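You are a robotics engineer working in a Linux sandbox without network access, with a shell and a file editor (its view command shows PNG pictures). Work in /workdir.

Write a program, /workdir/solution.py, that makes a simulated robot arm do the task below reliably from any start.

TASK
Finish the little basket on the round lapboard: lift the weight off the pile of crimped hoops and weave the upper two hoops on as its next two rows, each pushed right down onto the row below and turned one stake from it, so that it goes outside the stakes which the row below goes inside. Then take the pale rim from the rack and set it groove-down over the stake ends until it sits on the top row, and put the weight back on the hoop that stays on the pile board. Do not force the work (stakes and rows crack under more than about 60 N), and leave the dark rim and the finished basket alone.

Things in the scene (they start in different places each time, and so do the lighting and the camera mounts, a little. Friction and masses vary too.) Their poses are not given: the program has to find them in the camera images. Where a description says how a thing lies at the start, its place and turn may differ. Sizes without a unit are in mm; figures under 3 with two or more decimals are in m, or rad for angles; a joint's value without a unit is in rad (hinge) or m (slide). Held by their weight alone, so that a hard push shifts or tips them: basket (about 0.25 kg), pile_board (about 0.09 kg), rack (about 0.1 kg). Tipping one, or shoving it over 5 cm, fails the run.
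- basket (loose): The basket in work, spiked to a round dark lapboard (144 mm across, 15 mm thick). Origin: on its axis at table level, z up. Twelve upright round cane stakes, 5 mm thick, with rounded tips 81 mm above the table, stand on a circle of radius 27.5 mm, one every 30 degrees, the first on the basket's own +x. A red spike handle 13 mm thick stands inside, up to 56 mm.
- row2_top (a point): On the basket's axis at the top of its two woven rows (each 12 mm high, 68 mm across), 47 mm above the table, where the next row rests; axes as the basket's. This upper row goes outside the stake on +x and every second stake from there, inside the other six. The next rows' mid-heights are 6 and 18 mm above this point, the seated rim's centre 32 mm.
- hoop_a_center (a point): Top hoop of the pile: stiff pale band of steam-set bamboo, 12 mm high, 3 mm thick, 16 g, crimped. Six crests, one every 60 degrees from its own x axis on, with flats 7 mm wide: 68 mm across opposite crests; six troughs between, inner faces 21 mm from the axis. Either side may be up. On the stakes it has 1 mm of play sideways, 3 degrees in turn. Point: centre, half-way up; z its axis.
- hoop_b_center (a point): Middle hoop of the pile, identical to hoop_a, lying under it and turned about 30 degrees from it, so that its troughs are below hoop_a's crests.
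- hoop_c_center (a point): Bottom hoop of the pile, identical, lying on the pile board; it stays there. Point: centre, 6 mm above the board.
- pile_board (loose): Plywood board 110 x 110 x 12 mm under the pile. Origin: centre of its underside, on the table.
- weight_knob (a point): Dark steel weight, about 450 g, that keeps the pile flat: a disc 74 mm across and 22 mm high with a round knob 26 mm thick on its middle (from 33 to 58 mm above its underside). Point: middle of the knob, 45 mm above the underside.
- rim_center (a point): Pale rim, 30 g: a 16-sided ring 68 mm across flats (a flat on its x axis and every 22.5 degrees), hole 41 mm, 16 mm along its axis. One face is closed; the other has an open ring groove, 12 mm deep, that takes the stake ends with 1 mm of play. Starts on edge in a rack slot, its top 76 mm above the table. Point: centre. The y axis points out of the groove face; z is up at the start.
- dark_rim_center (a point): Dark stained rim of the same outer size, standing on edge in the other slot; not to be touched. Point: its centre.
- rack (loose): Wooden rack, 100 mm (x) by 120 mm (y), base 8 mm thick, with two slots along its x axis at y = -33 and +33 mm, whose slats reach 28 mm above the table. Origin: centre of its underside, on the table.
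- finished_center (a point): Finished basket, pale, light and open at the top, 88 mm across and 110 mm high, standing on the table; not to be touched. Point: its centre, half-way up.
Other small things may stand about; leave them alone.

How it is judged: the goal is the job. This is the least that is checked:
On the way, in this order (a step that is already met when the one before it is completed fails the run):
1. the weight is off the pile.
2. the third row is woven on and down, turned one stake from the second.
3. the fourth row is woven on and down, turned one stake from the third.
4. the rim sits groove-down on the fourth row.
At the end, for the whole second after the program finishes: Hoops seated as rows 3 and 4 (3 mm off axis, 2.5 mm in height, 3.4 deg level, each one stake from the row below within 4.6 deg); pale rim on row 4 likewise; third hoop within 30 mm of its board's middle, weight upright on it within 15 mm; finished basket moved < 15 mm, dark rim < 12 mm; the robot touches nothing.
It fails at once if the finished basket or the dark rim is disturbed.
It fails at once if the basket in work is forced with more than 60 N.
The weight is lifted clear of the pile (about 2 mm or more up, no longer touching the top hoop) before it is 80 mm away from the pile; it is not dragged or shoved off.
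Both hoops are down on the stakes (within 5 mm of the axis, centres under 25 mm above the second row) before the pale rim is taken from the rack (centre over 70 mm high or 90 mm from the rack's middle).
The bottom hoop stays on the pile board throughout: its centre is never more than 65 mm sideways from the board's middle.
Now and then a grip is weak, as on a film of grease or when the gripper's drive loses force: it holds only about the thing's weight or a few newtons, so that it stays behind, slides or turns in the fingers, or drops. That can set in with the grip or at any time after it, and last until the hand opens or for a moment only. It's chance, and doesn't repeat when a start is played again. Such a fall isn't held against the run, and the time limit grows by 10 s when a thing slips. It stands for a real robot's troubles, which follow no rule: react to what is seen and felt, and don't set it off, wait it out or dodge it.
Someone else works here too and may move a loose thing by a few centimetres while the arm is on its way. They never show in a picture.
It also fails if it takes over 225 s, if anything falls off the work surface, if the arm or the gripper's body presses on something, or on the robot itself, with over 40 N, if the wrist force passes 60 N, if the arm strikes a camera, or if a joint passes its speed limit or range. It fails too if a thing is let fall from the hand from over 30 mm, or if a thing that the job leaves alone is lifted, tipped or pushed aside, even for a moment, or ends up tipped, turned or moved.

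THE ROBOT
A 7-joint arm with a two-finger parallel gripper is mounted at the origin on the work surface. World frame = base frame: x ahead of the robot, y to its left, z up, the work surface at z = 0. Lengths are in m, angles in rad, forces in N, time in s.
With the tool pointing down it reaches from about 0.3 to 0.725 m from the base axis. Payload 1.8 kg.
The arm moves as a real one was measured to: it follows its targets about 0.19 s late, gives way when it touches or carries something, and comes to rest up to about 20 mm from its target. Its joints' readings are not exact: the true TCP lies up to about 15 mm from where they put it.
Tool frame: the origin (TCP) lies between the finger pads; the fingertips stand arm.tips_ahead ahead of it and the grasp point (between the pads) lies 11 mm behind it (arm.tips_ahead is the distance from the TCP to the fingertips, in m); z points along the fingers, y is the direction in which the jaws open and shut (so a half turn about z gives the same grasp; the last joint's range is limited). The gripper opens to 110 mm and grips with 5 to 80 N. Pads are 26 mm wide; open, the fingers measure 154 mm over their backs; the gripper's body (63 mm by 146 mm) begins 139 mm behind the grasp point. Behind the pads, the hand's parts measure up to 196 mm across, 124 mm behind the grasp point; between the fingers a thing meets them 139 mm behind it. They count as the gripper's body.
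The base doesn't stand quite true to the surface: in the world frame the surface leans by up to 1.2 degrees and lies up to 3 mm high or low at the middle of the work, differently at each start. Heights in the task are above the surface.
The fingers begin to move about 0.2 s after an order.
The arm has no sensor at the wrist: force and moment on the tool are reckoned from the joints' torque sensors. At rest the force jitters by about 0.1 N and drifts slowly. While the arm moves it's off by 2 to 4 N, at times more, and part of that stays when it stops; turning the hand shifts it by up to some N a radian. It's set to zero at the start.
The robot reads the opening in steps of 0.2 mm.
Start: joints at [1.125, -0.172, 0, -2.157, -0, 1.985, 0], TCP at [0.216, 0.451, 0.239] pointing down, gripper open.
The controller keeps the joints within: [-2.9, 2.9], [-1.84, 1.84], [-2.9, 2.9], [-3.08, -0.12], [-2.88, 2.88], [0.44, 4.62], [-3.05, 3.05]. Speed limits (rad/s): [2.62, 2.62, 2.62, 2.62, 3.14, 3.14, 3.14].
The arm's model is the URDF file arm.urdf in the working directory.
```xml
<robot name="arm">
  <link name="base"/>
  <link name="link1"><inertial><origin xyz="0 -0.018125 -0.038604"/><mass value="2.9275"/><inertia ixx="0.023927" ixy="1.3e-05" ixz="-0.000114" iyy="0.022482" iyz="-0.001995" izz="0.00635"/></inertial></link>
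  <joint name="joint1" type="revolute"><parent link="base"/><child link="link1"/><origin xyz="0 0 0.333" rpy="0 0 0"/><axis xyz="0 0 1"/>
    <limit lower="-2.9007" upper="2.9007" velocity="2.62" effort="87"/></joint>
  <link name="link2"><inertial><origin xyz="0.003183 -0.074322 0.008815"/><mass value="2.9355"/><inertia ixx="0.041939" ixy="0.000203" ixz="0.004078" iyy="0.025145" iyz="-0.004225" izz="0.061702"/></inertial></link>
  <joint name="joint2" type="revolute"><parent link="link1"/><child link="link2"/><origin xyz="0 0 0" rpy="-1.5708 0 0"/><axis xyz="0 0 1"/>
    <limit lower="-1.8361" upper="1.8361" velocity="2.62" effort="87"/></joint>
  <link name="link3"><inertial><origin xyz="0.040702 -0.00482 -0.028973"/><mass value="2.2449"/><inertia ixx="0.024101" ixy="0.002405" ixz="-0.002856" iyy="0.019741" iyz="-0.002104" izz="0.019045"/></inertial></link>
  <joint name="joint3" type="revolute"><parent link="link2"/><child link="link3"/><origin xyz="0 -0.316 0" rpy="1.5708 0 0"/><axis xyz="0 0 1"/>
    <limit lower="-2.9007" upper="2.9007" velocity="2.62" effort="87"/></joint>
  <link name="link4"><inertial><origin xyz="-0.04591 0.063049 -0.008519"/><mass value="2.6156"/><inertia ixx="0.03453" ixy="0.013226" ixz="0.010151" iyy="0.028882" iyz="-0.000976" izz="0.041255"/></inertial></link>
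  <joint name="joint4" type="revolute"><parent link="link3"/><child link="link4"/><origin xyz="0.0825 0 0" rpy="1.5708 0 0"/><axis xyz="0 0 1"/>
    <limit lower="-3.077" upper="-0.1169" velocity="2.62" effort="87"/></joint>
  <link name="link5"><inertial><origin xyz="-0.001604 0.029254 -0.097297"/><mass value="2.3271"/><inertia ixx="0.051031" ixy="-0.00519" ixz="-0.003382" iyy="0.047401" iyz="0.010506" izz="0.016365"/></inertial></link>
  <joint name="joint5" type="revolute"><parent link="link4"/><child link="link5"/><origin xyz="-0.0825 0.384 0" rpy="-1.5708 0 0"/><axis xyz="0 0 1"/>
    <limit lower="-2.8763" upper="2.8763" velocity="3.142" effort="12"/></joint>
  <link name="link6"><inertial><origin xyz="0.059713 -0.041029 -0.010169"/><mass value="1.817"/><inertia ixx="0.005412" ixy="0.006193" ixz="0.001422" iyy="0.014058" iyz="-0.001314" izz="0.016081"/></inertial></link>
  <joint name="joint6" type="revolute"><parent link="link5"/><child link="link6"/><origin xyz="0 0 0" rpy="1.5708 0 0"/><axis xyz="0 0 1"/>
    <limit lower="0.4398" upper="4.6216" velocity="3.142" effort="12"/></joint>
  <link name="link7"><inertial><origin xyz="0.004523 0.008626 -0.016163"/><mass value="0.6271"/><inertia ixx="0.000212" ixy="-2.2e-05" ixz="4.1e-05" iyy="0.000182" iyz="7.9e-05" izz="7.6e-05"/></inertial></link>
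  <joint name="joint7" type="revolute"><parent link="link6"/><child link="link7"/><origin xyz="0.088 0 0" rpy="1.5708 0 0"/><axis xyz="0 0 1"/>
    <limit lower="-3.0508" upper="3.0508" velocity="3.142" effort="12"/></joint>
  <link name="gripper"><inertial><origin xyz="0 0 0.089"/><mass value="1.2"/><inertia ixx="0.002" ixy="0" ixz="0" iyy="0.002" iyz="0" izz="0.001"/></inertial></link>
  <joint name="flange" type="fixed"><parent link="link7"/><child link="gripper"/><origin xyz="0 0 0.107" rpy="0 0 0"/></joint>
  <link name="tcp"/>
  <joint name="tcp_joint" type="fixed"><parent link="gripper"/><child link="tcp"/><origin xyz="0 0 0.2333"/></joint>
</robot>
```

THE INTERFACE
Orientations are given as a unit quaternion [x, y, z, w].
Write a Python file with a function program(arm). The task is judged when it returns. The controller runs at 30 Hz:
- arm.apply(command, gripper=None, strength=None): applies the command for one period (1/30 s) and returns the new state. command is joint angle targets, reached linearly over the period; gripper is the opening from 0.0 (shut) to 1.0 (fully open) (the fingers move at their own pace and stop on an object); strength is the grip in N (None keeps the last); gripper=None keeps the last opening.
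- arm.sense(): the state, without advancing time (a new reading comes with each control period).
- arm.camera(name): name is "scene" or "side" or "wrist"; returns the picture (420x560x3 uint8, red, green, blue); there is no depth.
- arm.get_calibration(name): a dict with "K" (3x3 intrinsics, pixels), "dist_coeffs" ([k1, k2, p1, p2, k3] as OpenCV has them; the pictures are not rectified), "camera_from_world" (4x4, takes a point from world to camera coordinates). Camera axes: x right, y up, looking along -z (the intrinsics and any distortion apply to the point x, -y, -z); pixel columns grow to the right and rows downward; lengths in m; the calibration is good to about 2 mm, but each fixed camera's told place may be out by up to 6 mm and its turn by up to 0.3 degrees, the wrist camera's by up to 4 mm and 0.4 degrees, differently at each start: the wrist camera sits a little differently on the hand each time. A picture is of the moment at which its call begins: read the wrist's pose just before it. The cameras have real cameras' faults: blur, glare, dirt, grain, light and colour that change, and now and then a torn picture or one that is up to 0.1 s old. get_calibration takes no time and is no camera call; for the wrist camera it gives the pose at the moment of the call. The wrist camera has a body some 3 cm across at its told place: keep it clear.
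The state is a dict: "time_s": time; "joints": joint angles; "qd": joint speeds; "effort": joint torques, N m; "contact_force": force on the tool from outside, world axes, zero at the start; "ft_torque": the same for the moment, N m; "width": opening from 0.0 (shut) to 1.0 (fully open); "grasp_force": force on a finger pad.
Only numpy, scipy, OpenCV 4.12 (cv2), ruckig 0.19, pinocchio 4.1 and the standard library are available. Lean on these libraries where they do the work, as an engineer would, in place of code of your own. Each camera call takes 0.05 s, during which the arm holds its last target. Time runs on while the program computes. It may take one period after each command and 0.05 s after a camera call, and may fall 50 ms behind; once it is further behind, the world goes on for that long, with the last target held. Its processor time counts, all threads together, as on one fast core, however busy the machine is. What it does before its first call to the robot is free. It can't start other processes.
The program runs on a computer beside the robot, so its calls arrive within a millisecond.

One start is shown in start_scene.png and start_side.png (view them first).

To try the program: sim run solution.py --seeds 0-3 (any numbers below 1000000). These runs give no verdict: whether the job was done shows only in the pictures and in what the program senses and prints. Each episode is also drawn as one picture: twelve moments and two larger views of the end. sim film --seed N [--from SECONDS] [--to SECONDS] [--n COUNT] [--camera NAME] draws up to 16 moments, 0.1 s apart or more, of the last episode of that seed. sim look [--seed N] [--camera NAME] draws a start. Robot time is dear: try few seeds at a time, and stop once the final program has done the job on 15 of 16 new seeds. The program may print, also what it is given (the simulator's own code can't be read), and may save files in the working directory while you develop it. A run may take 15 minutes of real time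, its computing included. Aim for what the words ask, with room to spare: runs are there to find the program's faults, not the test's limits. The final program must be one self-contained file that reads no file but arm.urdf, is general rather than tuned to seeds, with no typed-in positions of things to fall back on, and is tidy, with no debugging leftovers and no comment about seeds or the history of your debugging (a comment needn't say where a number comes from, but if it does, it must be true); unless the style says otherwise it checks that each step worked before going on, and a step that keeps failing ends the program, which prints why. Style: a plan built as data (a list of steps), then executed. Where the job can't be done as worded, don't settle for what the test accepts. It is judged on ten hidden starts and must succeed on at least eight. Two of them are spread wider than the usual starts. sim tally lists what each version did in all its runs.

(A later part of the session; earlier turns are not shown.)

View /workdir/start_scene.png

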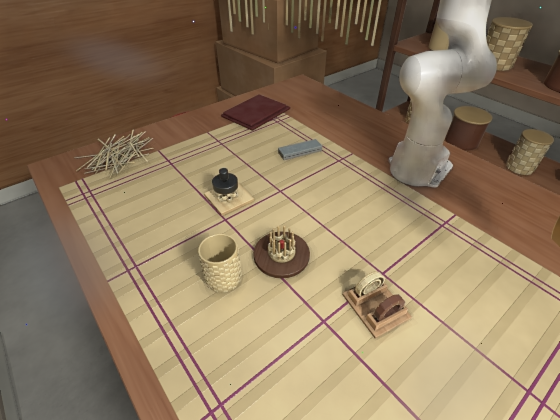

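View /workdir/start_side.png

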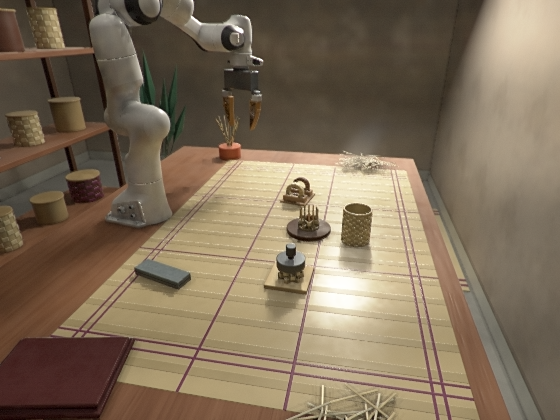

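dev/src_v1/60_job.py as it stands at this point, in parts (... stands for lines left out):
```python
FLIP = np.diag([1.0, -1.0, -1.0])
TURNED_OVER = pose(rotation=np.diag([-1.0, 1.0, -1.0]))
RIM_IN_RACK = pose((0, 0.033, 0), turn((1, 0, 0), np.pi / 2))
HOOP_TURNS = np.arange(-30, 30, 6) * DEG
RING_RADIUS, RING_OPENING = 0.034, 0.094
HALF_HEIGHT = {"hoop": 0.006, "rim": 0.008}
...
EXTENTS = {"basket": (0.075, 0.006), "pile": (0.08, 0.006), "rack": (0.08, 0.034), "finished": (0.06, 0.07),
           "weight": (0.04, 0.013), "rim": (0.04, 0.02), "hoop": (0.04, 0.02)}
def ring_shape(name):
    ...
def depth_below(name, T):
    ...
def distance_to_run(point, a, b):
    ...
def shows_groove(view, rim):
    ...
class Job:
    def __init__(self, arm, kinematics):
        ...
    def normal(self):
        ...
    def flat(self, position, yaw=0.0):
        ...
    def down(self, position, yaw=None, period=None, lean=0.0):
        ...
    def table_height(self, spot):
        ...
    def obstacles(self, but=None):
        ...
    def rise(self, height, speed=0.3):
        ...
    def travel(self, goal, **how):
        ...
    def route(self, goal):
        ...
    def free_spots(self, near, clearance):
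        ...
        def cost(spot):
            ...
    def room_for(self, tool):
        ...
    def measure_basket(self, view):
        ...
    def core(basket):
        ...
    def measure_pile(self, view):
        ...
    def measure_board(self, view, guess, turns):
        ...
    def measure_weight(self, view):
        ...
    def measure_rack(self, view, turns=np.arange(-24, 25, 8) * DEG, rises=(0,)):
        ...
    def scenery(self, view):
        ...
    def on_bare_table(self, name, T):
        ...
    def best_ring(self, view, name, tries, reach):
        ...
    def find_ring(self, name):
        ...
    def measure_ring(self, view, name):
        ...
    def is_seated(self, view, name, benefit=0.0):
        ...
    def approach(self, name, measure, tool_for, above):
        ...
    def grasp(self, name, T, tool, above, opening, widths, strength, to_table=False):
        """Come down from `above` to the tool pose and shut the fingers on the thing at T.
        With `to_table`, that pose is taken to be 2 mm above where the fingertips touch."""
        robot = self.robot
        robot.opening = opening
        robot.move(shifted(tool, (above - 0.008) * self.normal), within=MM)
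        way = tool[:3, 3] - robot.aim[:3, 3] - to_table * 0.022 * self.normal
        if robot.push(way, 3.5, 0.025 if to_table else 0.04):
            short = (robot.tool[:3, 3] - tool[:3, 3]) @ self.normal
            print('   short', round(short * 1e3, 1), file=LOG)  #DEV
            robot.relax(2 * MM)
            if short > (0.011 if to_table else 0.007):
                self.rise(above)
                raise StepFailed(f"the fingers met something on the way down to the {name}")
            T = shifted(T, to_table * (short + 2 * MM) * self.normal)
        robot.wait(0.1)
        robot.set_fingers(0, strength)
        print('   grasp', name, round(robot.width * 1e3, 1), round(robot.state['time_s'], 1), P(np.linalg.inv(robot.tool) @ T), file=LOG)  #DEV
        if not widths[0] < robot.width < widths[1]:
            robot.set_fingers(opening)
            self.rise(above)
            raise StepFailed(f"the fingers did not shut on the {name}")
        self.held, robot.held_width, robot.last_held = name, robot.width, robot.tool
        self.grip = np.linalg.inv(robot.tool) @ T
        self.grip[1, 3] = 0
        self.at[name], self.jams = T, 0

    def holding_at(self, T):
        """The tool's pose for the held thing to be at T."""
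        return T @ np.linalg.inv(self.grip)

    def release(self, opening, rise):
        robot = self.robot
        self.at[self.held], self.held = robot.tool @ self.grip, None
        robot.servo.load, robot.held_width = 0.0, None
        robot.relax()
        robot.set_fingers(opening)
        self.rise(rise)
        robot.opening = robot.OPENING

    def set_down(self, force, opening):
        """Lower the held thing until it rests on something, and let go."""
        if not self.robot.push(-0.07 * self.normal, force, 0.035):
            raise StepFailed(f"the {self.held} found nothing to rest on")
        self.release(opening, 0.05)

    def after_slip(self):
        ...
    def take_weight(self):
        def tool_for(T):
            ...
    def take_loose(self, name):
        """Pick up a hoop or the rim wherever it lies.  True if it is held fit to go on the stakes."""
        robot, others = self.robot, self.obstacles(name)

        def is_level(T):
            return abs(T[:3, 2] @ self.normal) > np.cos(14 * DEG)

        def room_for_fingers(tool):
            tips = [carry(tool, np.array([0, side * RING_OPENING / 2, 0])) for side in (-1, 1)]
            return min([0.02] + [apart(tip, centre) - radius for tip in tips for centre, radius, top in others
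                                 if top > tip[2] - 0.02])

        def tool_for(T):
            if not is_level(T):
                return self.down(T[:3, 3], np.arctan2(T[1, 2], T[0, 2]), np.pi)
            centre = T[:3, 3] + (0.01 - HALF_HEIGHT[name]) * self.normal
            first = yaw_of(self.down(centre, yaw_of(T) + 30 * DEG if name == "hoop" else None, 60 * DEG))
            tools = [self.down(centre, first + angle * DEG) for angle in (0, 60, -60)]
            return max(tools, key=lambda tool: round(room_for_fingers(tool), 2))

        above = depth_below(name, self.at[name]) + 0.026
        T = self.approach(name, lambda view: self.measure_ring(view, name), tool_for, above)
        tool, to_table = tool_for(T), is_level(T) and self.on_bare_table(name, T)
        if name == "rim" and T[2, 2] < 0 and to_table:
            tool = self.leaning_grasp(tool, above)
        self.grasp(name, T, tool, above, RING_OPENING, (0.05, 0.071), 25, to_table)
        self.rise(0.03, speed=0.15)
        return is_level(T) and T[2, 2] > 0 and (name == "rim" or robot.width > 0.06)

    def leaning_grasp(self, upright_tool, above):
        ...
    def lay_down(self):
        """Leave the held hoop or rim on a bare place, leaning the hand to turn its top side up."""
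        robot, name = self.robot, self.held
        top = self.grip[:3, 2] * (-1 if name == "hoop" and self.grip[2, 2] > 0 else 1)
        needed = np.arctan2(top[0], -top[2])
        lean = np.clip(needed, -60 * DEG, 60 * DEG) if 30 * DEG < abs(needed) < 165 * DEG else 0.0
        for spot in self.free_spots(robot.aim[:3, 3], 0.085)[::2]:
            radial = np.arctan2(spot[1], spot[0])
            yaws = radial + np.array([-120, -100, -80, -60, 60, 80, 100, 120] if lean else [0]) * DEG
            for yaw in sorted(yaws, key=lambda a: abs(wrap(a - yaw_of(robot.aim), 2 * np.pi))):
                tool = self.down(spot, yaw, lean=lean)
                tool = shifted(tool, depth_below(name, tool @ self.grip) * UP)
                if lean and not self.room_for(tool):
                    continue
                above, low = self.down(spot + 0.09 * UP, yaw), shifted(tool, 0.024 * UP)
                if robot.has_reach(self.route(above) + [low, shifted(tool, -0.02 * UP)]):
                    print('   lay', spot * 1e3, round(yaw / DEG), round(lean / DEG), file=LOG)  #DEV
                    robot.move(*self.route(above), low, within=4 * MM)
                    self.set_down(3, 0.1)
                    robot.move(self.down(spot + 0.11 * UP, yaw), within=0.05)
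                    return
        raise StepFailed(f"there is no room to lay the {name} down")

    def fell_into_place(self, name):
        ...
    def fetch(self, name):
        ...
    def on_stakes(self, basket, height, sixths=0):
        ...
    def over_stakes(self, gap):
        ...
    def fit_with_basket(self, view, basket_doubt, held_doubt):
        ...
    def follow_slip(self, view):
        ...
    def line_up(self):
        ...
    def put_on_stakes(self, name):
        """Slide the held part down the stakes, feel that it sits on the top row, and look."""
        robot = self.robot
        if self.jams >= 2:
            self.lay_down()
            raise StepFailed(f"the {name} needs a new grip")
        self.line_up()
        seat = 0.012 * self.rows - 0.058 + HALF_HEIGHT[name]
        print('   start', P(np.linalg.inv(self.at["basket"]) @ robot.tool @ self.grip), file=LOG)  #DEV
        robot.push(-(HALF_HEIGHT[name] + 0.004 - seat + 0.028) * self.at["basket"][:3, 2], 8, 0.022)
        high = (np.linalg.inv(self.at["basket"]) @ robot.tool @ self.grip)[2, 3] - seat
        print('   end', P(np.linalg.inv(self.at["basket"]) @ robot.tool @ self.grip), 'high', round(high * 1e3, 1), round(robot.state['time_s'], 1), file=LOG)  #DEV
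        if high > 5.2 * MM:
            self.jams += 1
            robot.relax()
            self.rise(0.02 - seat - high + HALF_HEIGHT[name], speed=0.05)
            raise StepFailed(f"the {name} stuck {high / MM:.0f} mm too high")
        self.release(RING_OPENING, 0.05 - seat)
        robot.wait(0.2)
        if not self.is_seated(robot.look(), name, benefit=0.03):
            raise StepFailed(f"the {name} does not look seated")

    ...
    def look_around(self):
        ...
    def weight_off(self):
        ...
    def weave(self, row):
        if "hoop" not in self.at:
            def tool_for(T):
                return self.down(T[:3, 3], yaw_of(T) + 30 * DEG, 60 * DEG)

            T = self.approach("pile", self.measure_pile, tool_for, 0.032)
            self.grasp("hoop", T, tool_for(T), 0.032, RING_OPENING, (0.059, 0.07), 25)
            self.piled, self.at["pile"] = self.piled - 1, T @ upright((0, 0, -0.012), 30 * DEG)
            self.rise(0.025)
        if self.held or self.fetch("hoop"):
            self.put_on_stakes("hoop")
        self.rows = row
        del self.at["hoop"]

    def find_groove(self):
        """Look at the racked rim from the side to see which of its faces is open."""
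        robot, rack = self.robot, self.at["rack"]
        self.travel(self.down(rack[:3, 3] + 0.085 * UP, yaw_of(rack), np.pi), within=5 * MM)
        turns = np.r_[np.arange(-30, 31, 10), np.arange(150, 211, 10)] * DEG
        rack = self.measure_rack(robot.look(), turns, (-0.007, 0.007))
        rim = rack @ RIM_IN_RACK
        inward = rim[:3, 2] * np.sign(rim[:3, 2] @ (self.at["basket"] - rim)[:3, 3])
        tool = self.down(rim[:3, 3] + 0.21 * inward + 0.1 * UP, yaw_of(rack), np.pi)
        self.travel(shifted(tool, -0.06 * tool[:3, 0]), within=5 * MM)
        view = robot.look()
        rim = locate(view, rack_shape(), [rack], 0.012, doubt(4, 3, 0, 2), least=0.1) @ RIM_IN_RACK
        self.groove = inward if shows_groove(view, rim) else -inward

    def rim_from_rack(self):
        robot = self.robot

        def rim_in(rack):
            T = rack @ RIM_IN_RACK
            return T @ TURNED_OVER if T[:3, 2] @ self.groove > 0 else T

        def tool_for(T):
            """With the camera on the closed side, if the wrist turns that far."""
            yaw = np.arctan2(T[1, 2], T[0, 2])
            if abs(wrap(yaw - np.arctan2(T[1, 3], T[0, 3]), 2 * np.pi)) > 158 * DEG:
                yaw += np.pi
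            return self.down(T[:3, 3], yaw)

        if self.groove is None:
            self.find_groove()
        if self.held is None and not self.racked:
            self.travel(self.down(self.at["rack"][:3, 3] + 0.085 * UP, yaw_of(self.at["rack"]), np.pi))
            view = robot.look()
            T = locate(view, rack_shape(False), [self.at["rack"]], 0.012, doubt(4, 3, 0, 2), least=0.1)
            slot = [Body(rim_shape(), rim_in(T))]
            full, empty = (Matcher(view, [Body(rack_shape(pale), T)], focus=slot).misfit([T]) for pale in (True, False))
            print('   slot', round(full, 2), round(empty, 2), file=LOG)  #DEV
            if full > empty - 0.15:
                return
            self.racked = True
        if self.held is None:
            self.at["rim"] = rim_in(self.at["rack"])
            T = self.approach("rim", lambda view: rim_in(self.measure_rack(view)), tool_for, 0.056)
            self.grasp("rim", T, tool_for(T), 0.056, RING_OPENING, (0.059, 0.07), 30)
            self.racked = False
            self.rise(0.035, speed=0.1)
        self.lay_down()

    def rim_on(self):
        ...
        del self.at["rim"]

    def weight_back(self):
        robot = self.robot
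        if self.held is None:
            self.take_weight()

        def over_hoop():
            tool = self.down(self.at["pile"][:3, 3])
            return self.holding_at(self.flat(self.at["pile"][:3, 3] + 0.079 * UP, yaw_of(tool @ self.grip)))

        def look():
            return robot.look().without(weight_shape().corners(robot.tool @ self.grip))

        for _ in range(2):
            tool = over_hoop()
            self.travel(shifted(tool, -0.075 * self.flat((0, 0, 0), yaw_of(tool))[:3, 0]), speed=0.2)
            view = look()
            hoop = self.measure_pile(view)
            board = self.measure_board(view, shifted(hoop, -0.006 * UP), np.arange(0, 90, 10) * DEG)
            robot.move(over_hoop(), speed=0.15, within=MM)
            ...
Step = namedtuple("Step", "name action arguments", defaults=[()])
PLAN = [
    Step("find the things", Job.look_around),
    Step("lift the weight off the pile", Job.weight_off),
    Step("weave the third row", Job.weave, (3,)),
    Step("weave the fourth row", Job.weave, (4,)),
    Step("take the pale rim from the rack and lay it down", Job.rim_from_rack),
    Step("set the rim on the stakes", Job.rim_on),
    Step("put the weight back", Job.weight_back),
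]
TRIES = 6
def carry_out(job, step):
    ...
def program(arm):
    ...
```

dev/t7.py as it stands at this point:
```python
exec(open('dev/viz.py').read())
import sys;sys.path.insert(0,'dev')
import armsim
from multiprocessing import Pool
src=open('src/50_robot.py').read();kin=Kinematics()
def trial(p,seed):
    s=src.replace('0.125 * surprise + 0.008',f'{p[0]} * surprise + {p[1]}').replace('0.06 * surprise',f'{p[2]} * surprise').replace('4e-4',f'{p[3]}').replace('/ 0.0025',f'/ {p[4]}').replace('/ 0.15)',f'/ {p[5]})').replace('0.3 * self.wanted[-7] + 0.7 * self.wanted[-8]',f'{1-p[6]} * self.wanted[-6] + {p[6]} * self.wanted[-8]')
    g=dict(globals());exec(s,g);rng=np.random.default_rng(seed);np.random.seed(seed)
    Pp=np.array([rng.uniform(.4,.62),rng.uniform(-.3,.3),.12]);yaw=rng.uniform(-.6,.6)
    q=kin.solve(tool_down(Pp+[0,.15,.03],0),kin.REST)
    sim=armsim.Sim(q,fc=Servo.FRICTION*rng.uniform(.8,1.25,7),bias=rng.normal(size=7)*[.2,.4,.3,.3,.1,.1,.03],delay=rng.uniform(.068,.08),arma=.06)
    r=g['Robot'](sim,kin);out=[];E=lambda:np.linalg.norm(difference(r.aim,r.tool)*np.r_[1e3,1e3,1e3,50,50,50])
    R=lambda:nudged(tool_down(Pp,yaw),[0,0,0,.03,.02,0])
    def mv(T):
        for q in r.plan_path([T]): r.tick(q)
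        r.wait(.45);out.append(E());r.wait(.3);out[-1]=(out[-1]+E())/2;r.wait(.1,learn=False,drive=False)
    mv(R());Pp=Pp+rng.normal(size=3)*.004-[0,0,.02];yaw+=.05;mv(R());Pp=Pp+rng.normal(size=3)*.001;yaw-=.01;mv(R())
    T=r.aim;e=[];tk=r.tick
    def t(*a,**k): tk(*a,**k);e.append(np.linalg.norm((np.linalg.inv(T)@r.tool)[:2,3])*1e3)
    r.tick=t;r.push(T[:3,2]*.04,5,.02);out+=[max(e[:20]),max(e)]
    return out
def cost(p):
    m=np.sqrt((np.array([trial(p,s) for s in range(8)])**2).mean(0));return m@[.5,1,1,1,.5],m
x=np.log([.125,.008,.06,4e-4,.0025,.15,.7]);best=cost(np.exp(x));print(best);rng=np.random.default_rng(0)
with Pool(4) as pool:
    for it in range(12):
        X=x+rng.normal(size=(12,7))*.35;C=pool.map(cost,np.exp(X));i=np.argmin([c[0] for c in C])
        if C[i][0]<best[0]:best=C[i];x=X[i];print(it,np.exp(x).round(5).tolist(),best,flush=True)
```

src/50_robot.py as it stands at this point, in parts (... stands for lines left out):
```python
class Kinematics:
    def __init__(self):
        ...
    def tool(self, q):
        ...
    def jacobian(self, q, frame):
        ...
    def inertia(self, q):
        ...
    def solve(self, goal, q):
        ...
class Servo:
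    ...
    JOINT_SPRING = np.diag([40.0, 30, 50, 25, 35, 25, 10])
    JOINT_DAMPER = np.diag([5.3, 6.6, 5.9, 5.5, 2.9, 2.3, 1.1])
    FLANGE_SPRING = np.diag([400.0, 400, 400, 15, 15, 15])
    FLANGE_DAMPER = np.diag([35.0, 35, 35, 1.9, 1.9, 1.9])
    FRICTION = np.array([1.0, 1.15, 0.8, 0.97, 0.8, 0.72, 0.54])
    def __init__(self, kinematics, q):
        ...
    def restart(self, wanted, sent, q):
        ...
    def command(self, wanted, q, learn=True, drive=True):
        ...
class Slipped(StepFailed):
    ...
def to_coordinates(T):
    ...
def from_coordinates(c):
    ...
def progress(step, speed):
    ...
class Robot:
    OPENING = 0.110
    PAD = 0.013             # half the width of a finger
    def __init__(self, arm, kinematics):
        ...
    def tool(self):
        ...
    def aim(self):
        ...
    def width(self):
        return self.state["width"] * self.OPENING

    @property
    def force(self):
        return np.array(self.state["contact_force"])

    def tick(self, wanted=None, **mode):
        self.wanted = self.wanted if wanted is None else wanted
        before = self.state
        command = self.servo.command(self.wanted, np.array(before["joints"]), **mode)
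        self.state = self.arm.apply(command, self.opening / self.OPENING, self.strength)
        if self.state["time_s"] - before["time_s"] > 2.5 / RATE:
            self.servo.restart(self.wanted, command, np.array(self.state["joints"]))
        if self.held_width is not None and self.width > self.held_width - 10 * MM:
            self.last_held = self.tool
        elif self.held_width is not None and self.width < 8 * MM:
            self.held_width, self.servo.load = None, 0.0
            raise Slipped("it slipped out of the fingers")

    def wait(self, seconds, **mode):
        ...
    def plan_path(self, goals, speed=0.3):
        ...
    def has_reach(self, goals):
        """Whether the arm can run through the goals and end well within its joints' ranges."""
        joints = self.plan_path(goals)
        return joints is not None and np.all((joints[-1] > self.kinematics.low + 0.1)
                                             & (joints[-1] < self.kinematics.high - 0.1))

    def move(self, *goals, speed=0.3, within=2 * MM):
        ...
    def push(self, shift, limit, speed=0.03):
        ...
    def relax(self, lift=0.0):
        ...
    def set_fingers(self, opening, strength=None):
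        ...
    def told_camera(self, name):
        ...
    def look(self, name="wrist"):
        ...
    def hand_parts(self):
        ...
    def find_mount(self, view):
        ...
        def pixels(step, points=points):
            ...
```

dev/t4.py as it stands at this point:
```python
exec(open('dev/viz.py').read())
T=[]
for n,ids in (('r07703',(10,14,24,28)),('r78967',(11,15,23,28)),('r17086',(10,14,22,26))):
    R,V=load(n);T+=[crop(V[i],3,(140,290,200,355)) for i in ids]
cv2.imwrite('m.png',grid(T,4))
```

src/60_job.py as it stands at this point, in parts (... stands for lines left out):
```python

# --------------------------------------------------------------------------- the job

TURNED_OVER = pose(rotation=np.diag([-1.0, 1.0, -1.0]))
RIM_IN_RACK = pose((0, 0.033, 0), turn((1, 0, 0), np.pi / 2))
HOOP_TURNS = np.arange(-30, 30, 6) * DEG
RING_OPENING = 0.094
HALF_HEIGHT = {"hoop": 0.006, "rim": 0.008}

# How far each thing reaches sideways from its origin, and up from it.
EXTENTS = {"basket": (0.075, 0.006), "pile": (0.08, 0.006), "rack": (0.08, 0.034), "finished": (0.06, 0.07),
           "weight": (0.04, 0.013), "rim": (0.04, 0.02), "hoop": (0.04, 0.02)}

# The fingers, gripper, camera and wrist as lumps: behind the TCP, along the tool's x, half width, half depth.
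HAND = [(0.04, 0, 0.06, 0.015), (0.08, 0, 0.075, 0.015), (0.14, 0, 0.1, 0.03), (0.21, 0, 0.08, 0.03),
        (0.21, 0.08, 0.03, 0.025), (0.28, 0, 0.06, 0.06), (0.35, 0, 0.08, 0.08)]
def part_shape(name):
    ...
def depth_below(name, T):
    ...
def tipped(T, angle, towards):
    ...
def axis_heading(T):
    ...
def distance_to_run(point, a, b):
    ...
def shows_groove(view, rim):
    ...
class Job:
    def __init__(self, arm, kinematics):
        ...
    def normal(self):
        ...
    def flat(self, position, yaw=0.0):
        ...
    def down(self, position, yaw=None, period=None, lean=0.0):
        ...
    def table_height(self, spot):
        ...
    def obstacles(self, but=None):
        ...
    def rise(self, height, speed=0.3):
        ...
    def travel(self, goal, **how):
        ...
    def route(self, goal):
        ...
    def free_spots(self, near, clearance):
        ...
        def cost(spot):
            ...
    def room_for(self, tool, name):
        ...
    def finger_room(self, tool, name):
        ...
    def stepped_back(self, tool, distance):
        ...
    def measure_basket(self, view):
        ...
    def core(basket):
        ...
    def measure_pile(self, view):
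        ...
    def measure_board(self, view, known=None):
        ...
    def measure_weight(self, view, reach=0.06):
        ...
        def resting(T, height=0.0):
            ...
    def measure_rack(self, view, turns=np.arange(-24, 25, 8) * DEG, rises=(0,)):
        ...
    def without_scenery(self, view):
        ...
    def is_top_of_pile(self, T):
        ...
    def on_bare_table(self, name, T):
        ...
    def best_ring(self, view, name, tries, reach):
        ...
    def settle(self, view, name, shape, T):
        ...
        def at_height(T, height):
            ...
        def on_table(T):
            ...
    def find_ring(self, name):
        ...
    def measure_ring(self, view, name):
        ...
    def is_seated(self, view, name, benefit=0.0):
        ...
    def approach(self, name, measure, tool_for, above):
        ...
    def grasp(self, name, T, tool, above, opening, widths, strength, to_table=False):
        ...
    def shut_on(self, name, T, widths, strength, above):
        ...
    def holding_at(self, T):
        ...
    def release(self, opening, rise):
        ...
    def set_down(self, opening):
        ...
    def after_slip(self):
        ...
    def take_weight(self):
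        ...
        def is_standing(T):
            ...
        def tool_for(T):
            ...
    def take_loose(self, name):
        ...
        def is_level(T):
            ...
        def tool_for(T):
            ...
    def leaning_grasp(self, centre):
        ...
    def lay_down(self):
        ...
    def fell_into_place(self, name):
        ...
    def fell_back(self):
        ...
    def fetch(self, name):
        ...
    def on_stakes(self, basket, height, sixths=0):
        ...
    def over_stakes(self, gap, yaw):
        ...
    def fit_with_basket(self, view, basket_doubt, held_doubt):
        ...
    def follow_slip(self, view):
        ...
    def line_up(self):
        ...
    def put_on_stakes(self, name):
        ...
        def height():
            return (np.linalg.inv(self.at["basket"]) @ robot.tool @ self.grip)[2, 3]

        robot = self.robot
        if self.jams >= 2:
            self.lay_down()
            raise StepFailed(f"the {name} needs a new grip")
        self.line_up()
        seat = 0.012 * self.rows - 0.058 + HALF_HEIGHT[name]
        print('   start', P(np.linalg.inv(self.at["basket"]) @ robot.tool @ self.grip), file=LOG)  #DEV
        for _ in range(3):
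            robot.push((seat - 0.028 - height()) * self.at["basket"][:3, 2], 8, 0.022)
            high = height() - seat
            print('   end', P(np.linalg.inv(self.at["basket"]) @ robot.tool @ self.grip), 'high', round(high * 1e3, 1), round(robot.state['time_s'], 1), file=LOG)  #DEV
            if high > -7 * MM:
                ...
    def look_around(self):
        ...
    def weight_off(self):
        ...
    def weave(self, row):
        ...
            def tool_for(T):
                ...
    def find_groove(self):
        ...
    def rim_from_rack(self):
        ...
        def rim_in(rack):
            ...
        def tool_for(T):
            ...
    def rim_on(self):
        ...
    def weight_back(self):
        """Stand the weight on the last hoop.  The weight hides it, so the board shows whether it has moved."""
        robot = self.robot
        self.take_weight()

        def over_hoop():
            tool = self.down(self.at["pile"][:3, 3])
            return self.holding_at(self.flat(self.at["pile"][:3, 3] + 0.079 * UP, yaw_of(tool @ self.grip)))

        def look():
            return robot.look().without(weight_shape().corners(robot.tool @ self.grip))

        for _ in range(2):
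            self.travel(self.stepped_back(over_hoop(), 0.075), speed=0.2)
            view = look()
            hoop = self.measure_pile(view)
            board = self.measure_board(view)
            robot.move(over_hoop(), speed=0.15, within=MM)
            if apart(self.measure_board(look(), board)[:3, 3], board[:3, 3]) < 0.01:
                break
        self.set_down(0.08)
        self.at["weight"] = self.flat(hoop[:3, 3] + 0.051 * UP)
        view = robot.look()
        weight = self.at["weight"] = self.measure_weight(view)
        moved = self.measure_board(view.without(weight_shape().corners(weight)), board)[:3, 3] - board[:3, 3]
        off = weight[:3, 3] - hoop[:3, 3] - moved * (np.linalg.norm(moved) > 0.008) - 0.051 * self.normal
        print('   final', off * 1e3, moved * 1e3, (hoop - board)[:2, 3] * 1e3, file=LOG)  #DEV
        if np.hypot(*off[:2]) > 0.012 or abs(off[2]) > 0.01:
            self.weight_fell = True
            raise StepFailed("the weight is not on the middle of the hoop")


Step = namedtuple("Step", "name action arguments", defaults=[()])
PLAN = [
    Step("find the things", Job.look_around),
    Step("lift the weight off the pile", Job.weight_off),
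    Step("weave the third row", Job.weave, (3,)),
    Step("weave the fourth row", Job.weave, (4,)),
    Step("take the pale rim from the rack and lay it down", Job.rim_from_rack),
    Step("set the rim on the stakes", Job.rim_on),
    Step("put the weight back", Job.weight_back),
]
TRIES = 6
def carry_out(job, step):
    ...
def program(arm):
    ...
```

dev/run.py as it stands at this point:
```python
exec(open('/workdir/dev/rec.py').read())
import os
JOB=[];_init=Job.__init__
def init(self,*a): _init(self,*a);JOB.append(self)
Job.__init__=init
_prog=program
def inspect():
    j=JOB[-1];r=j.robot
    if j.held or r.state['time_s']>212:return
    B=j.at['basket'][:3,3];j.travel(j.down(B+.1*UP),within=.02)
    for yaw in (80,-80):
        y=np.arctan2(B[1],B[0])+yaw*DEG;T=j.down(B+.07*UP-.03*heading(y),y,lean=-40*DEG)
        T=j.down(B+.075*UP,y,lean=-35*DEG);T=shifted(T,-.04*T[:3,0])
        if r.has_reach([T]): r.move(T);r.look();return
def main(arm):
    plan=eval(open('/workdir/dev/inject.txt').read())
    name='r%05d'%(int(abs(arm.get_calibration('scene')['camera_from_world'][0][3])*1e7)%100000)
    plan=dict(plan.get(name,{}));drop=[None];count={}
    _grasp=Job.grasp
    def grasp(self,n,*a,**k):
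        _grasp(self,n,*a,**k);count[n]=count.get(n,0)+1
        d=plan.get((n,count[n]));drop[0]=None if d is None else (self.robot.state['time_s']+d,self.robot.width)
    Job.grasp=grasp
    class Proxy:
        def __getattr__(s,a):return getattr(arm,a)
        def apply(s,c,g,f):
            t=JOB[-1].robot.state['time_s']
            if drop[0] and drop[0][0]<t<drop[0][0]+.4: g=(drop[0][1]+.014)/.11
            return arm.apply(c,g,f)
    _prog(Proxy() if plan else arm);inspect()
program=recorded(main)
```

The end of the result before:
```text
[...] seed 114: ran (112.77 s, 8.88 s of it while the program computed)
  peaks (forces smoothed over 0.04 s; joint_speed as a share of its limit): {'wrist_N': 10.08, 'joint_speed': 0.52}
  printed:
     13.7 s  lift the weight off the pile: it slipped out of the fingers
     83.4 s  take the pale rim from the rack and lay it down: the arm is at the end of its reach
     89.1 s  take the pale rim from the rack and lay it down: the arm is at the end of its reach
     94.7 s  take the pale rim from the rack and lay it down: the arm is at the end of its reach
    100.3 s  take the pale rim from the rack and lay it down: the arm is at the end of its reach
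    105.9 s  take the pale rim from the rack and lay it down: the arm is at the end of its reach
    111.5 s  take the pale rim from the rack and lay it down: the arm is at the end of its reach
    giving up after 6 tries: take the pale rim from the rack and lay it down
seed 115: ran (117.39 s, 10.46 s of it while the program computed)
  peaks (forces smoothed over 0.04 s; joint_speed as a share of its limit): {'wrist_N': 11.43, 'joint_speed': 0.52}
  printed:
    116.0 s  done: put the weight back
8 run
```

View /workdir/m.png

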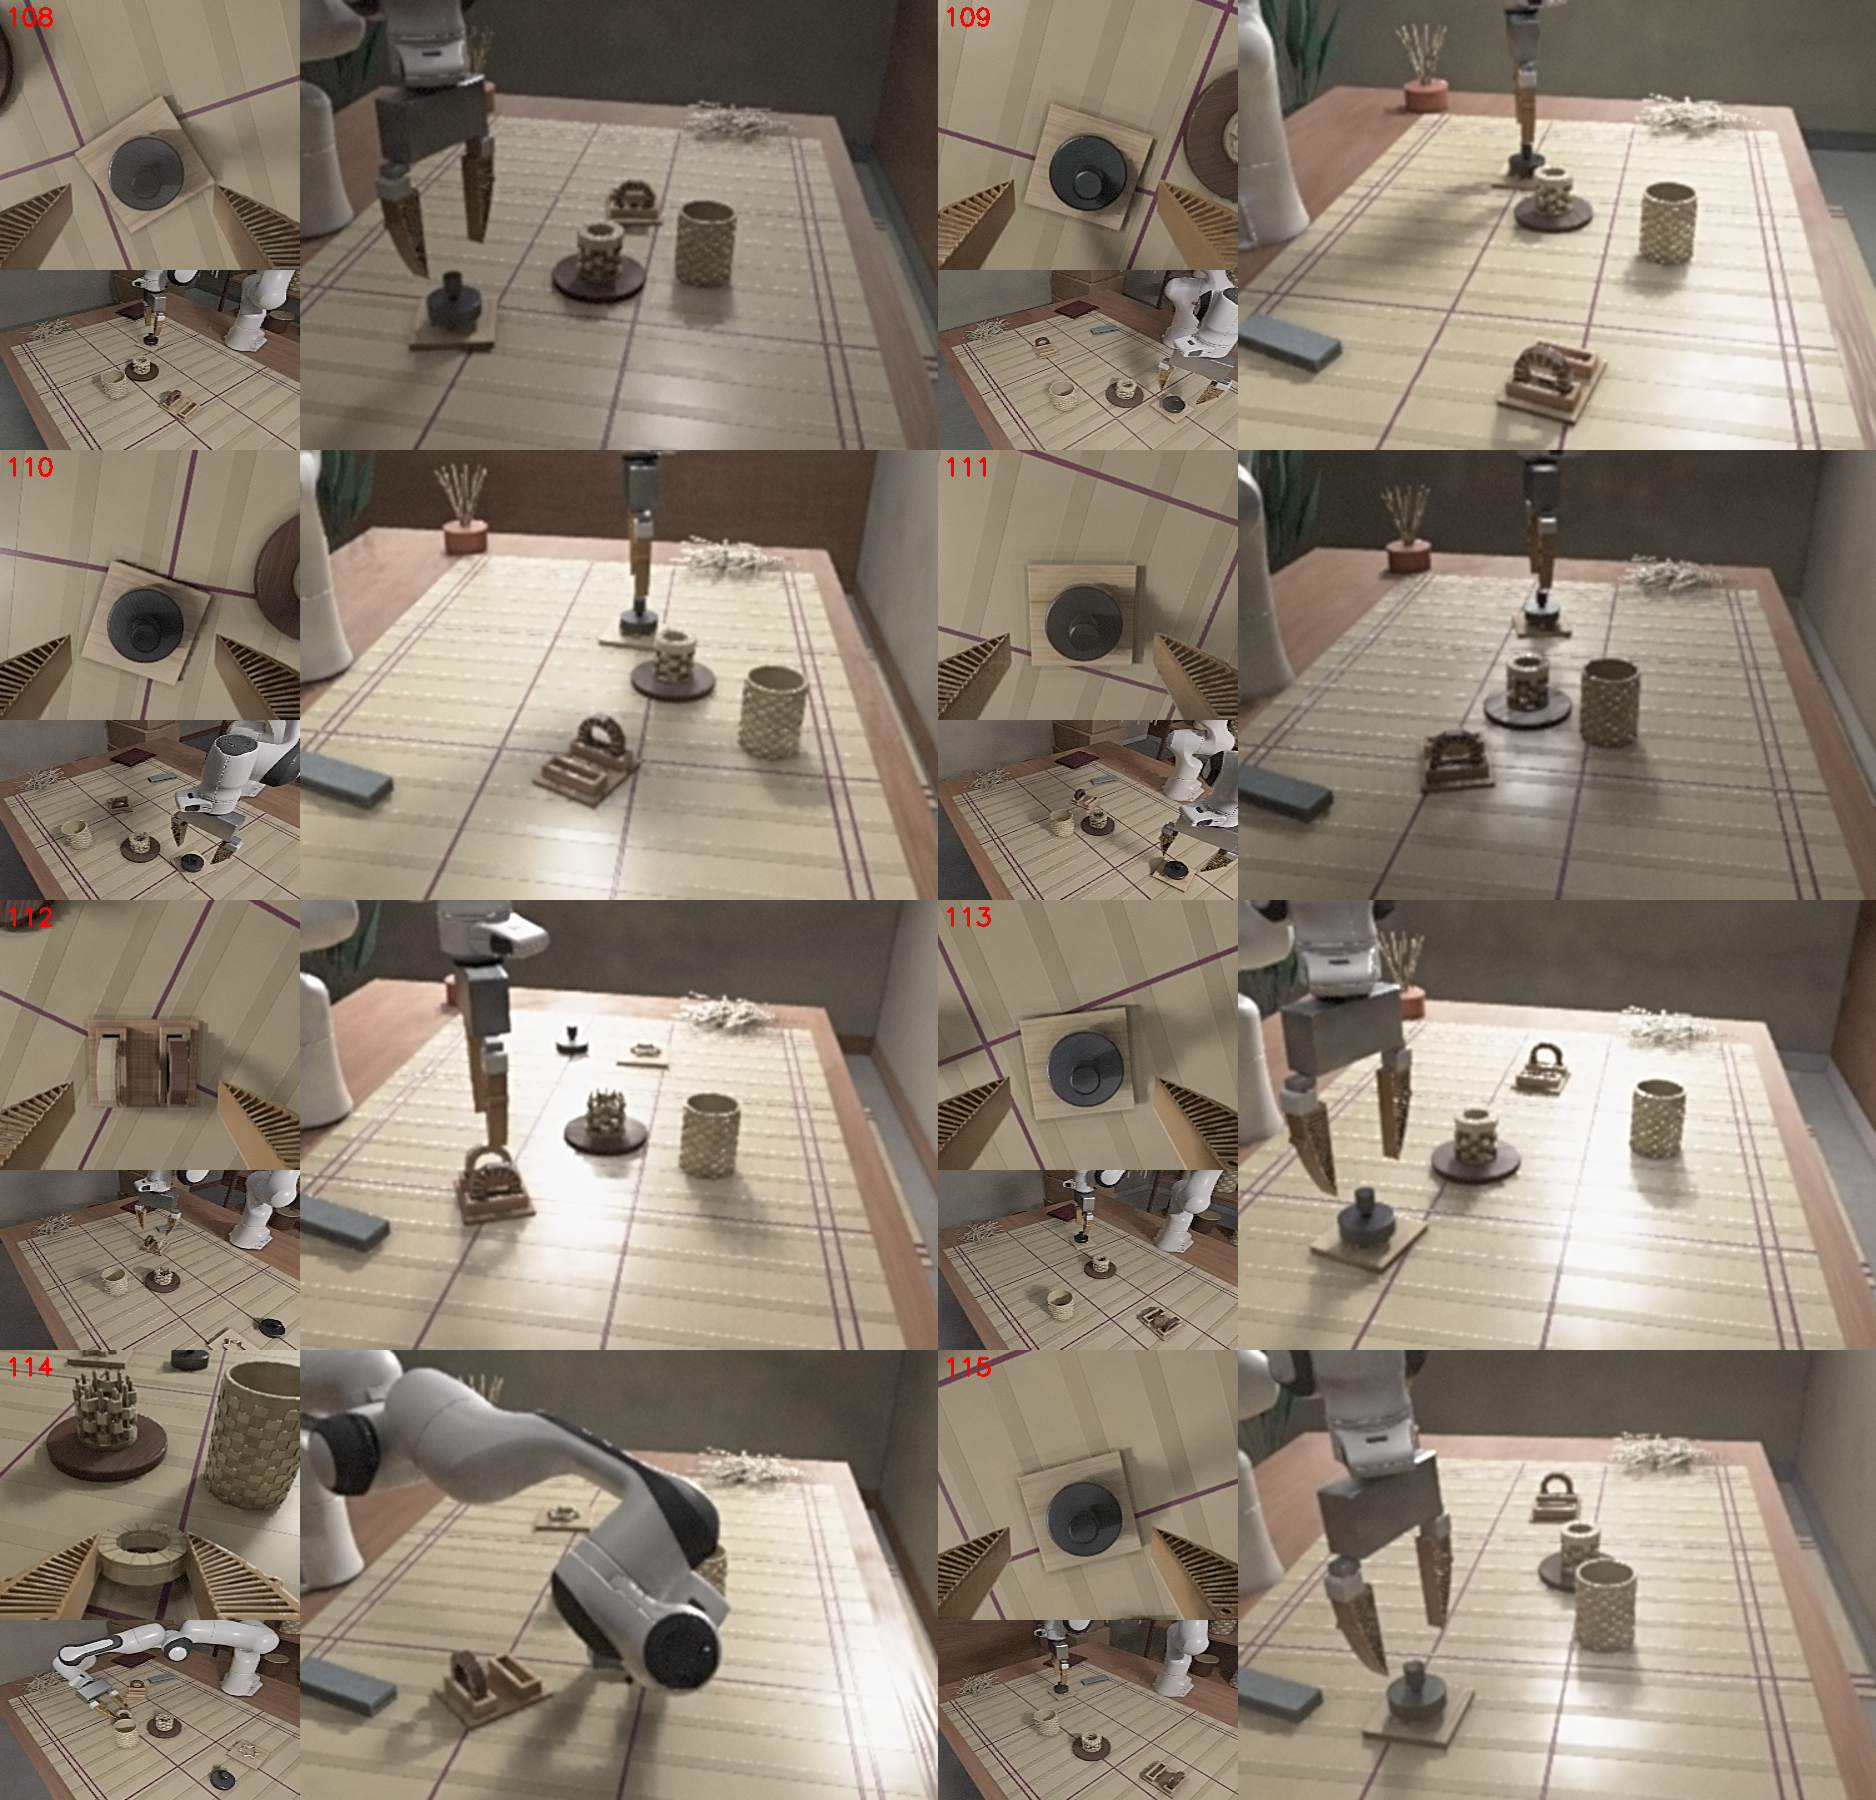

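```bash
cd /workdir; python - <<'E'
p='src/60_job.py';s=open(p).read()
def rep(a,b,n=1):
    global s
    assert s.count(a)==n,(a,s.count(a));s=s.replace(a,b)
def between(a,b,new):
    global s
    i=s.index(a);j=s.index(b,i);s=s[:i]+new+s[j:]
between('        tool = self.down(rim[:3, 3] + 0.21 * inward','    def rim_from_rack','''        for back, side in ((0.06, inward), (0.06, -inward), (0, inward), (0, -inward)):
            tool = self.stepped_back(self.down(rim[:3, 3] + 0.21 * side + 0.1 * UP, yaw_of(rack), np.pi), back)
            if abs(tool[1, 3]) < 0.52 and robot.has_reach(self.route(tool)):
                self.travel(tool, within=5 * MM)
                view = robot.look()
                rim = locate(view, rack_shape(), [rack], 0.012, doubt(4, 3, 0, 2), least=0.1) @ RIM_IN_RACK
                self.groove = side if shows_groove(view, rim) else -side
                return
        raise StepFailed("there is no place from which to see the rim's faces")

''')
rep("[low, shifted(tool, -0.02 * UP)]","[low, shifted(tool, -0.045 * UP)]")
open(p,'w').write(s)
p='src/50_robot.py';s=open(p).read()
between('        """Whether the arm can run through','    def move(','''        """Whether the arm can run through the goals and end well within its joints' ranges,
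        with its elbow still bent."""
        joints = self.plan_path(goals)
        if joints is None:
            return False
        q = joints[-1]
        return q[3] < -1.1 and np.all((q > self.kinematics.low + 0.1) & (q < self.kinematics.high - 0.1))

''')
open(p,'w').write(s)
E
cat > dev/mc.py <<'E'
exec(open('dev/viz.py').read())
import io;LOG=io.StringIO()
kin=Kinematics();d=pickle.load(open('dev/data/s0.pkl','rb'))
S0=Survey([mkview(np.mean(d[c][1],0).astype(np.uint8),d[c][0],.7) for c in ('scene','side')])
S0.bare=np.maximum(np.hypot(S0.x-.23,S0.y+.335)-.065,0)
class A:
    tips_ahead=.008
    def sense(s):return dict(d['s'])
    def get_calibration(s,n):return d[n][0]
def go(r,js): r.wanted=js[-1];r.state['joints']=js[-1];r.Q+=js;r.state['time_s']+=len(js)/30
def move(r,*g,speed=.3,within=0):
    js=r.plan_path(g,speed)
    if js is None: raise StepFailed(f'reach {g[-1][:3,3]} {yaw_of(g[-1])/DEG:.0f} {sys._getframe(1).f_code.co_name} {sys._getframe(2).f_code.co_name}')
    go(r,js)
def push(r,shift,limit,speed=0):
    L=np.linalg.norm(shift);contact=limit!=3.5 or speed!=.04
    if r.plan_path([shifted(r.aim,shift)]) is None: raise StepFailed('push '+sys._getframe(2).f_code.co_name)
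    back={.035:.044,.022:.028,.025:.02,.04:0}[speed];r.move(shifted(r.aim,shift*(1-back/L)));return contact
class FV:
    camera=np.eye(4)
    def without(s,*a):return s
def fingers(r,o,s=None): r.opening=o;r.state['width']=(o or (.022 if s==60 else .064))/.11
Robot.move=move;Robot.push=push;Robot.look=lambda *a:FV();Robot.wait=Robot.relax=lambda *a,**k:0;Robot.set_fingers=fingers;Robot.find_mount=lambda *a:True
Job.measure_basket=lambda s,v:s.at['basket'];Job.measure_pile=lambda s,v:s.at['pile'];Job.measure_weight=lambda s,v,r=0:s.at['weight'];Job.measure_rack=lambda s,*a:s.at['rack']
Job.measure_board=lambda s,*a:s.at['pile'];Job.is_seated=lambda *a,**k:True;Job.follow_slip=lambda *a:False;Job.fit_with_basket=lambda *a:0;Job.without_scenery=lambda s,v:v
Job.best_ring=lambda s,v,n,*a:(2,s.flat((*s.at[n][:2,3],.008)));Job.measure_ring=lambda s,v,n:s.at[n]
search=lambda v,s,p,*a,**k:[(1,p[0])];locate=lambda v,s,p,*a,**k:p[0]
shows_groove=lambda v,rim:(J.robot.tool-rim)[:3,3]@G>0
bad=0;times=[]
for s in range(int(sys.argv[1]),int(sys.argv[2])):
    g=np.random.default_rng(s);u=g.uniform
    while 1:
        k=g.choice([-1,1]);p=np.array([[u(.33,.62),k*u(.14,.44)],[u(.37,.67),u(-.18,.18)],[u(.33,.62),-k*u(.14,.44)],[u(.62,.78),u(-.14,.22)]])
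        if all(apart(p[a],p[b])>(.13 if (a,b)==(1,3) else .16) for a in range(4) for b in range(a+1,4)) and np.hypot(*p[:3].T).max()<.715:break
    J=j=Job(A(),kin);r=j.robot;r.Q=[];j.survey=S0;y=u(-65,65)*DEG;G=heading(y+np.pi/2)*g.choice([-1,1])
    j.at=dict(weight=upright((*p[0],.093),u(-1,1)),basket=upright((*p[1],.081),u(-3,3)),rack=upright((*p[2],.042),y+g.choice([0,np.pi])),finished=upright((*p[3],.055)))
    try:
        for st in PLAN: st.action(j,*st.arguments)
        Q=np.array(r.Q);times.append((r.state['time_s'],Q[:,3].max(),Q[:,3].min()))
    except StepFailed as e: bad+=1;print(s,st.name[:22],e,p.ravel(),round(y/DEG),G[1].round(1))
print(bad,np.percentile(times,[0,50,95,100],axis=0).T)
E
nproc; time python dev/mc.py 0 200
```

```text
4
80 put the weight back reach [0.26 0.14 0.09] 12 travel weight_back [ 0.34  0.15  0.55  0.03  0.39 -0.33  0.74  0.13] -45 0.7
1 [[55.03 58.3  62.27 65.07]
 [-2.07 -1.67 -1.18 -1.16]
 [-2.97 -2.77 -2.51 -2.39]]

real	1m2.353s
user	1m1.442s
sys	0m0.182s
```

```bash
cd /workdir; python - <<'E'
p='src/60_job.py';s=open(p).read()
def rep(a,b,n=1):
    global s
    assert s.count(a)==n,(a,s.count(a));s=s.replace(a,b)
def between(a,b,new):
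    global s
    i=s.index(a);j=s.index(b,i);s=s[:i]+new+s[j:]
rep("RING_OPENING = 0.094\n","RING_OPENING, RING_GRIP = 0.094, 20\n")
rep("(0.05, 0.071), 25,","(0.05, 0.071), RING_GRIP,")
rep("(0.059, 0.07), 25)","(0.059, 0.07), RING_GRIP)")
between('''            if high > -7 * MM:''','''        self.release(RING_OPENING, 0.05 - seat)''','''            if high > -7 * MM and not robot.grip_narrowed:
                break
            # The part has slid along the fingers or out of them: take it again at its seat.
            self.release(RING_OPENING, 0)
            robot.move(shifted(robot.aim, (seat + 2 * MM - height()) * self.normal), speed=0.08, within=MM)
            self.shut_on(name, robot.tool @ self.grip, (0.059, 0.07), RING_GRIP, 0.05 - seat)
        else:
            high = 0.0
        if high > 5.2 * MM:
            self.jams += 1
            robot.relax()
            self.rise(0.02 - seat - high + HALF_HEIGHT[name], speed=0.05)
            raise StepFailed(f"the {name} stuck {high / MM:.0f} mm too high")
''')
rep('''        else:
            high = 0.0
''','')
rep("if high > 5.2 * MM:","if height() - seat > 5.2 * MM:")
rep('''        def over_hoop():
            tool = self.down(self.at["pile"][:3, 3])
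            return self.holding_at(self.flat(self.at["pile"][:3, 3] + 0.079 * UP, yaw_of(tool @ self.grip)))
''','''        def over_hoop(angle):
            tool = self.down(self.at["pile"][:3, 3])
            return self.holding_at(self.flat(self.at["pile"][:3, 3] + 0.079 * UP, yaw_of(tool @ self.grip) + angle))
''')
rep('''            self.travel(self.stepped_back(over_hoop(), 0.075), speed=0.2)
''','''            angle = max((0, 80 * DEG, -80 * DEG),
                        key=lambda a: np.hypot(*self.stepped_back(over_hoop(a), 0.075)[:2, 3]) > 0.32)
            self.travel(self.stepped_back(over_hoop(angle), 0.075), speed=0.2)
''')
rep("robot.move(over_hoop(), speed","robot.move(over_hoop(angle), speed")
rep('''            self.release(RING_OPENING, 0)
''','''            self.release(RING_OPENING)
''')
rep('''    def release(self, opening, rise):''','''    def release(self, opening):''')
rep('''        robot.set_fingers(opening)
        self.rise(rise)
''','''        robot.set_fingers(opening)
''')
rep('''        self.release(opening, 0.05)
''','''        self.release(opening)
        self.rise(0.05)
''')
rep('''        self.release(RING_OPENING, 0.05 - seat)
''','''        self.release(RING_OPENING)
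        self.rise(0.05 - seat)
''')
open(p,'w').write(s)
p='src/50_robot.py';s=open(p).read()
rep('''    def tick(self, wanted=None''','''    @property
    def grip_narrowed(self):
        """Whether the fingers are now on something thinner than what they took."""
        return self.held_width is not None and self.width < self.held_width - 4 * MM

    def tick(self, wanted=None''')
open(p,'w').write(s)
p='dev/run.py';s=open(p).read()
rep("    class Proxy:","""    _push=Robot.push;win=[None]
    def push(self,shift,limit,speed=.03):
        if limit==8:
            count['push']=count.get('push',0)+1;d=plan.get(('push',count['push']))
            if d: t=self.state['time_s'];win[0]=(t+d[0],t+d[0]+d[1],d[2])
        r=_push(self,shift,limit,speed);win[0]=None;return r
    Robot.push=push
    class Proxy:""")
rep("            return arm.apply(c,g,f)","            if win[0] and win[0][0]<t<win[0][1]: g=win[0][2]/110\n            return arm.apply(c,g,f)")
open(p,'w').write(s)
E
sed -n '/def put_on_stakes/,/# ---- the steps/p' src/60_job.py | grep -v DEV
cat > dev/inject.txt <<'E'
{'r72519':{('push',1):(0.7,0.3,74),('push',3):(0.7,9,69),('push',5):(0.5,0.3,74)},
 'r98606':{('push',1):(0.4,0.3,74),('push',4):(0.6,9,69),('rim',1):3.3}}
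E
python dev/mc.py 60 100; sim run dev/run.py --seeds 0,5 | grep -v drawn;  for r in r72519 r98606; do grep -h "grasp\|seated\|end \|: " dev/data/$r.txt | cut -c1-110; done
```

```text
    def put_on_stakes(self, name):
        """Slide the held part down the stakes, feel that it sits on the top row, and look."""
        def height():
            return (np.linalg.inv(self.at["basket"]) @ robot.tool @ self.grip)[2, 3]

        robot = self.robot
        if self.jams >= 2:
            self.lay_down()
            raise StepFailed(f"the {name} needs a new grip")
        self.line_up()
        seat = 0.012 * self.rows - 0.058 + HALF_HEIGHT[name]
        for _ in range(3):
            robot.push((seat - 0.028 - height()) * self.at["basket"][:3, 2], 8, 0.022)
            high = height() - seat
            if high > -7 * MM and not robot.grip_narrowed:
                break
            # The part has slid along the fingers or out of them: take it again at its seat.
            self.release(RING_OPENING)
            robot.move(shifted(robot.aim, (seat + 2 * MM - height()) * self.normal), speed=0.08, within=MM)
            self.shut_on(name, robot.tool @ self.grip, (0.059, 0.07), RING_GRIP, 0.05 - seat)
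        if height() - seat > 5.2 * MM:
            self.jams += 1
            robot.relax()
            self.rise(0.02 - seat - high + HALF_HEIGHT[name], speed=0.05)
            raise StepFailed(f"the {name} stuck {high / MM:.0f} mm too high")
        self.release(RING_OPENING)
        self.rise(0.05 - seat)
        robot.set_fingers(robot.OPENING)
        if not self.is_seated(robot.look(), name, benefit=0.03):
            raise StepFailed(f"the {name} does not look seated")

    # ---- the steps
0 [[55.43 58.67 62.27 62.9 ]
 [-1.94 -1.62 -1.26 -1.17]
 [-2.93 -2.79 -2.46 -2.43]]
seed 0: ran (125.73 s, 10.87 s of it while the program computed)
  peaks (forces smoothed over 0.04 s; joint_speed as a share of its limit): {'wrist_N': 10.82, 'joint_speed': 0.51}
  printed:
      6.5 s  done: find the things
     19.6 s  done: lift the weight off the pile
     38.9 s  done: weave the third row
     63.4 s  done: weave the fourth row
     84.7 s  done: take the pale rim from the rack and lay it down
    104.6 s  done: set the rim on the stakes
    120.0 s  done: put the weight back
    saved r72519
seed 5: ran (146.87 s, 10.91 s of it while the program computed)
  peaks (forces smoothed over 0.04 s; joint_speed as a share of its limit): {'wrist_N': 11.0, 'joint_speed': 0.48}
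  printed:
      6.5 s  done: find the things
     19.1 s  done: lift the weight off the pile
     40.8 s  done: weave the third row
     59.5 s  done: weave the fourth row
     74.0 s  take the pale rim from the rack and lay it down: it slipped out of the fingers
     79.6 s  done: take the pale rim from the rack and lay it down
    125.2 s  done: set the rim on the stakes
    141.0 s  done: put the weight back
    saved r98606
2 run
   grasp weight 22.4 13.1 [  0.19  -0.32  -3.79  -0.04   0.03 -15.84]
   grasp hoop 64.9 24.2 [ -0.13  -0.06   1.83  -0.01   0.02 -30.05]
   end [  0.44   0.19 -11.88  -0.11   0.01  29.99] high 16.1 33.2
   grasp hoop 64.9 35.4 [ -0.57  -0.55   2.59   2.23  -0.1  -30.26]
   end [  1.37  -0.35 -27.34  -0.3    0.01  29.99] high 0.7 36.1
   seated 10 [0.29 0.43 0.42]
   grasp hoop 64.9 45.0 [  0.04   0.     1.7   -0.    -0.02 -30.03]
   end [  0.11   0.34 -43.57   0.01  -0.01   0.01] high -27.6 57.5
   grasp hoop 64.9 59.9 [  0.5   -0.85   0.89   1.87  -0.09 -30.21]
   end [  0.42  -0.58 -13.66  -0.25   0.03   0.01] high 2.3 60.6
   seated 15 [0.23 0.59 0.3 ]
   grasp rim 65.2 74.2 [ -0.57  -0.12   0.15  57.3    0.04 -89.96]
   grasp rim 65.6 91.1 [-0.48  0.24  0.78  0.07 -0.03 17.68]
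   end [  0.72   0.1   -4.7   -0.21  -0.02 -29.96] high -2.7 101.9
   seated 24 [0.17 0.65 0.16]
   grasp weight 22.4 111.4 [  0.14   0.6   -3.79  -0.09  -0.05 -25.43]
   grasp weight 22.4 13.3 [ 0.03  0.   -3.71 -0.02  0.02 15.17]
   grasp hoop 63.1 25.2 [-0.02  0.2   1.82 -0.01 -0.   30.02]
   end [  0.24   0.15  -5.91  -0.1   -0.05 -29.99] high 22.1 34.8
   grasp hoop 63.1 37.1 [-1.11 -0.02  2.53  0.85  0.85 29.65]
   end [  0.44   0.33 -28.17  -0.17  -0.06 -30.03] high -0.2 38.0
   seated 11 [0.28 0.42 0.38]
   grasp hoop 63.1 46.6 [-0.08  0.2   1.74 -0.02 -0.01 30.14]
   end [  0.32   0.16 -17.51  -0.06  -0.04   0.06] high -1.5 56.7
   seated 15 [0.26 0.5  0.34]
   grasp rim 64.3 69.8 [ -0.34   0.02   0.31  57.3   -0.02 -90.02]
 74.0 s  take the pale rim from the rack and lay it down: it slipped out of the fingers
   grasp rim 64.7 90.3 [  6.53  -1.03   4.51  44.02  -0.3  -81.64]
   grasp rim 64.9 109.6 [-0.96  0.23  1.26  0.14  0.02 -1.94]
   end [ -0.81   0.65 -29.36   0.18  -0.04  30.07] high -27.4 119.3
   grasp rim 64.7 121.6 [-0.3  -0.15  0.81 -0.87  0.24 -1.92]
   end [-0.81  0.07  0.09  0.03 -0.07 30.05] high 2.1 122.6
   seated 26 [0.16 0.59 0.21]
   grasp weight 20.0 132.2 [-1.53  0.22 -1.2   0.19 -0.04 26.05]
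```

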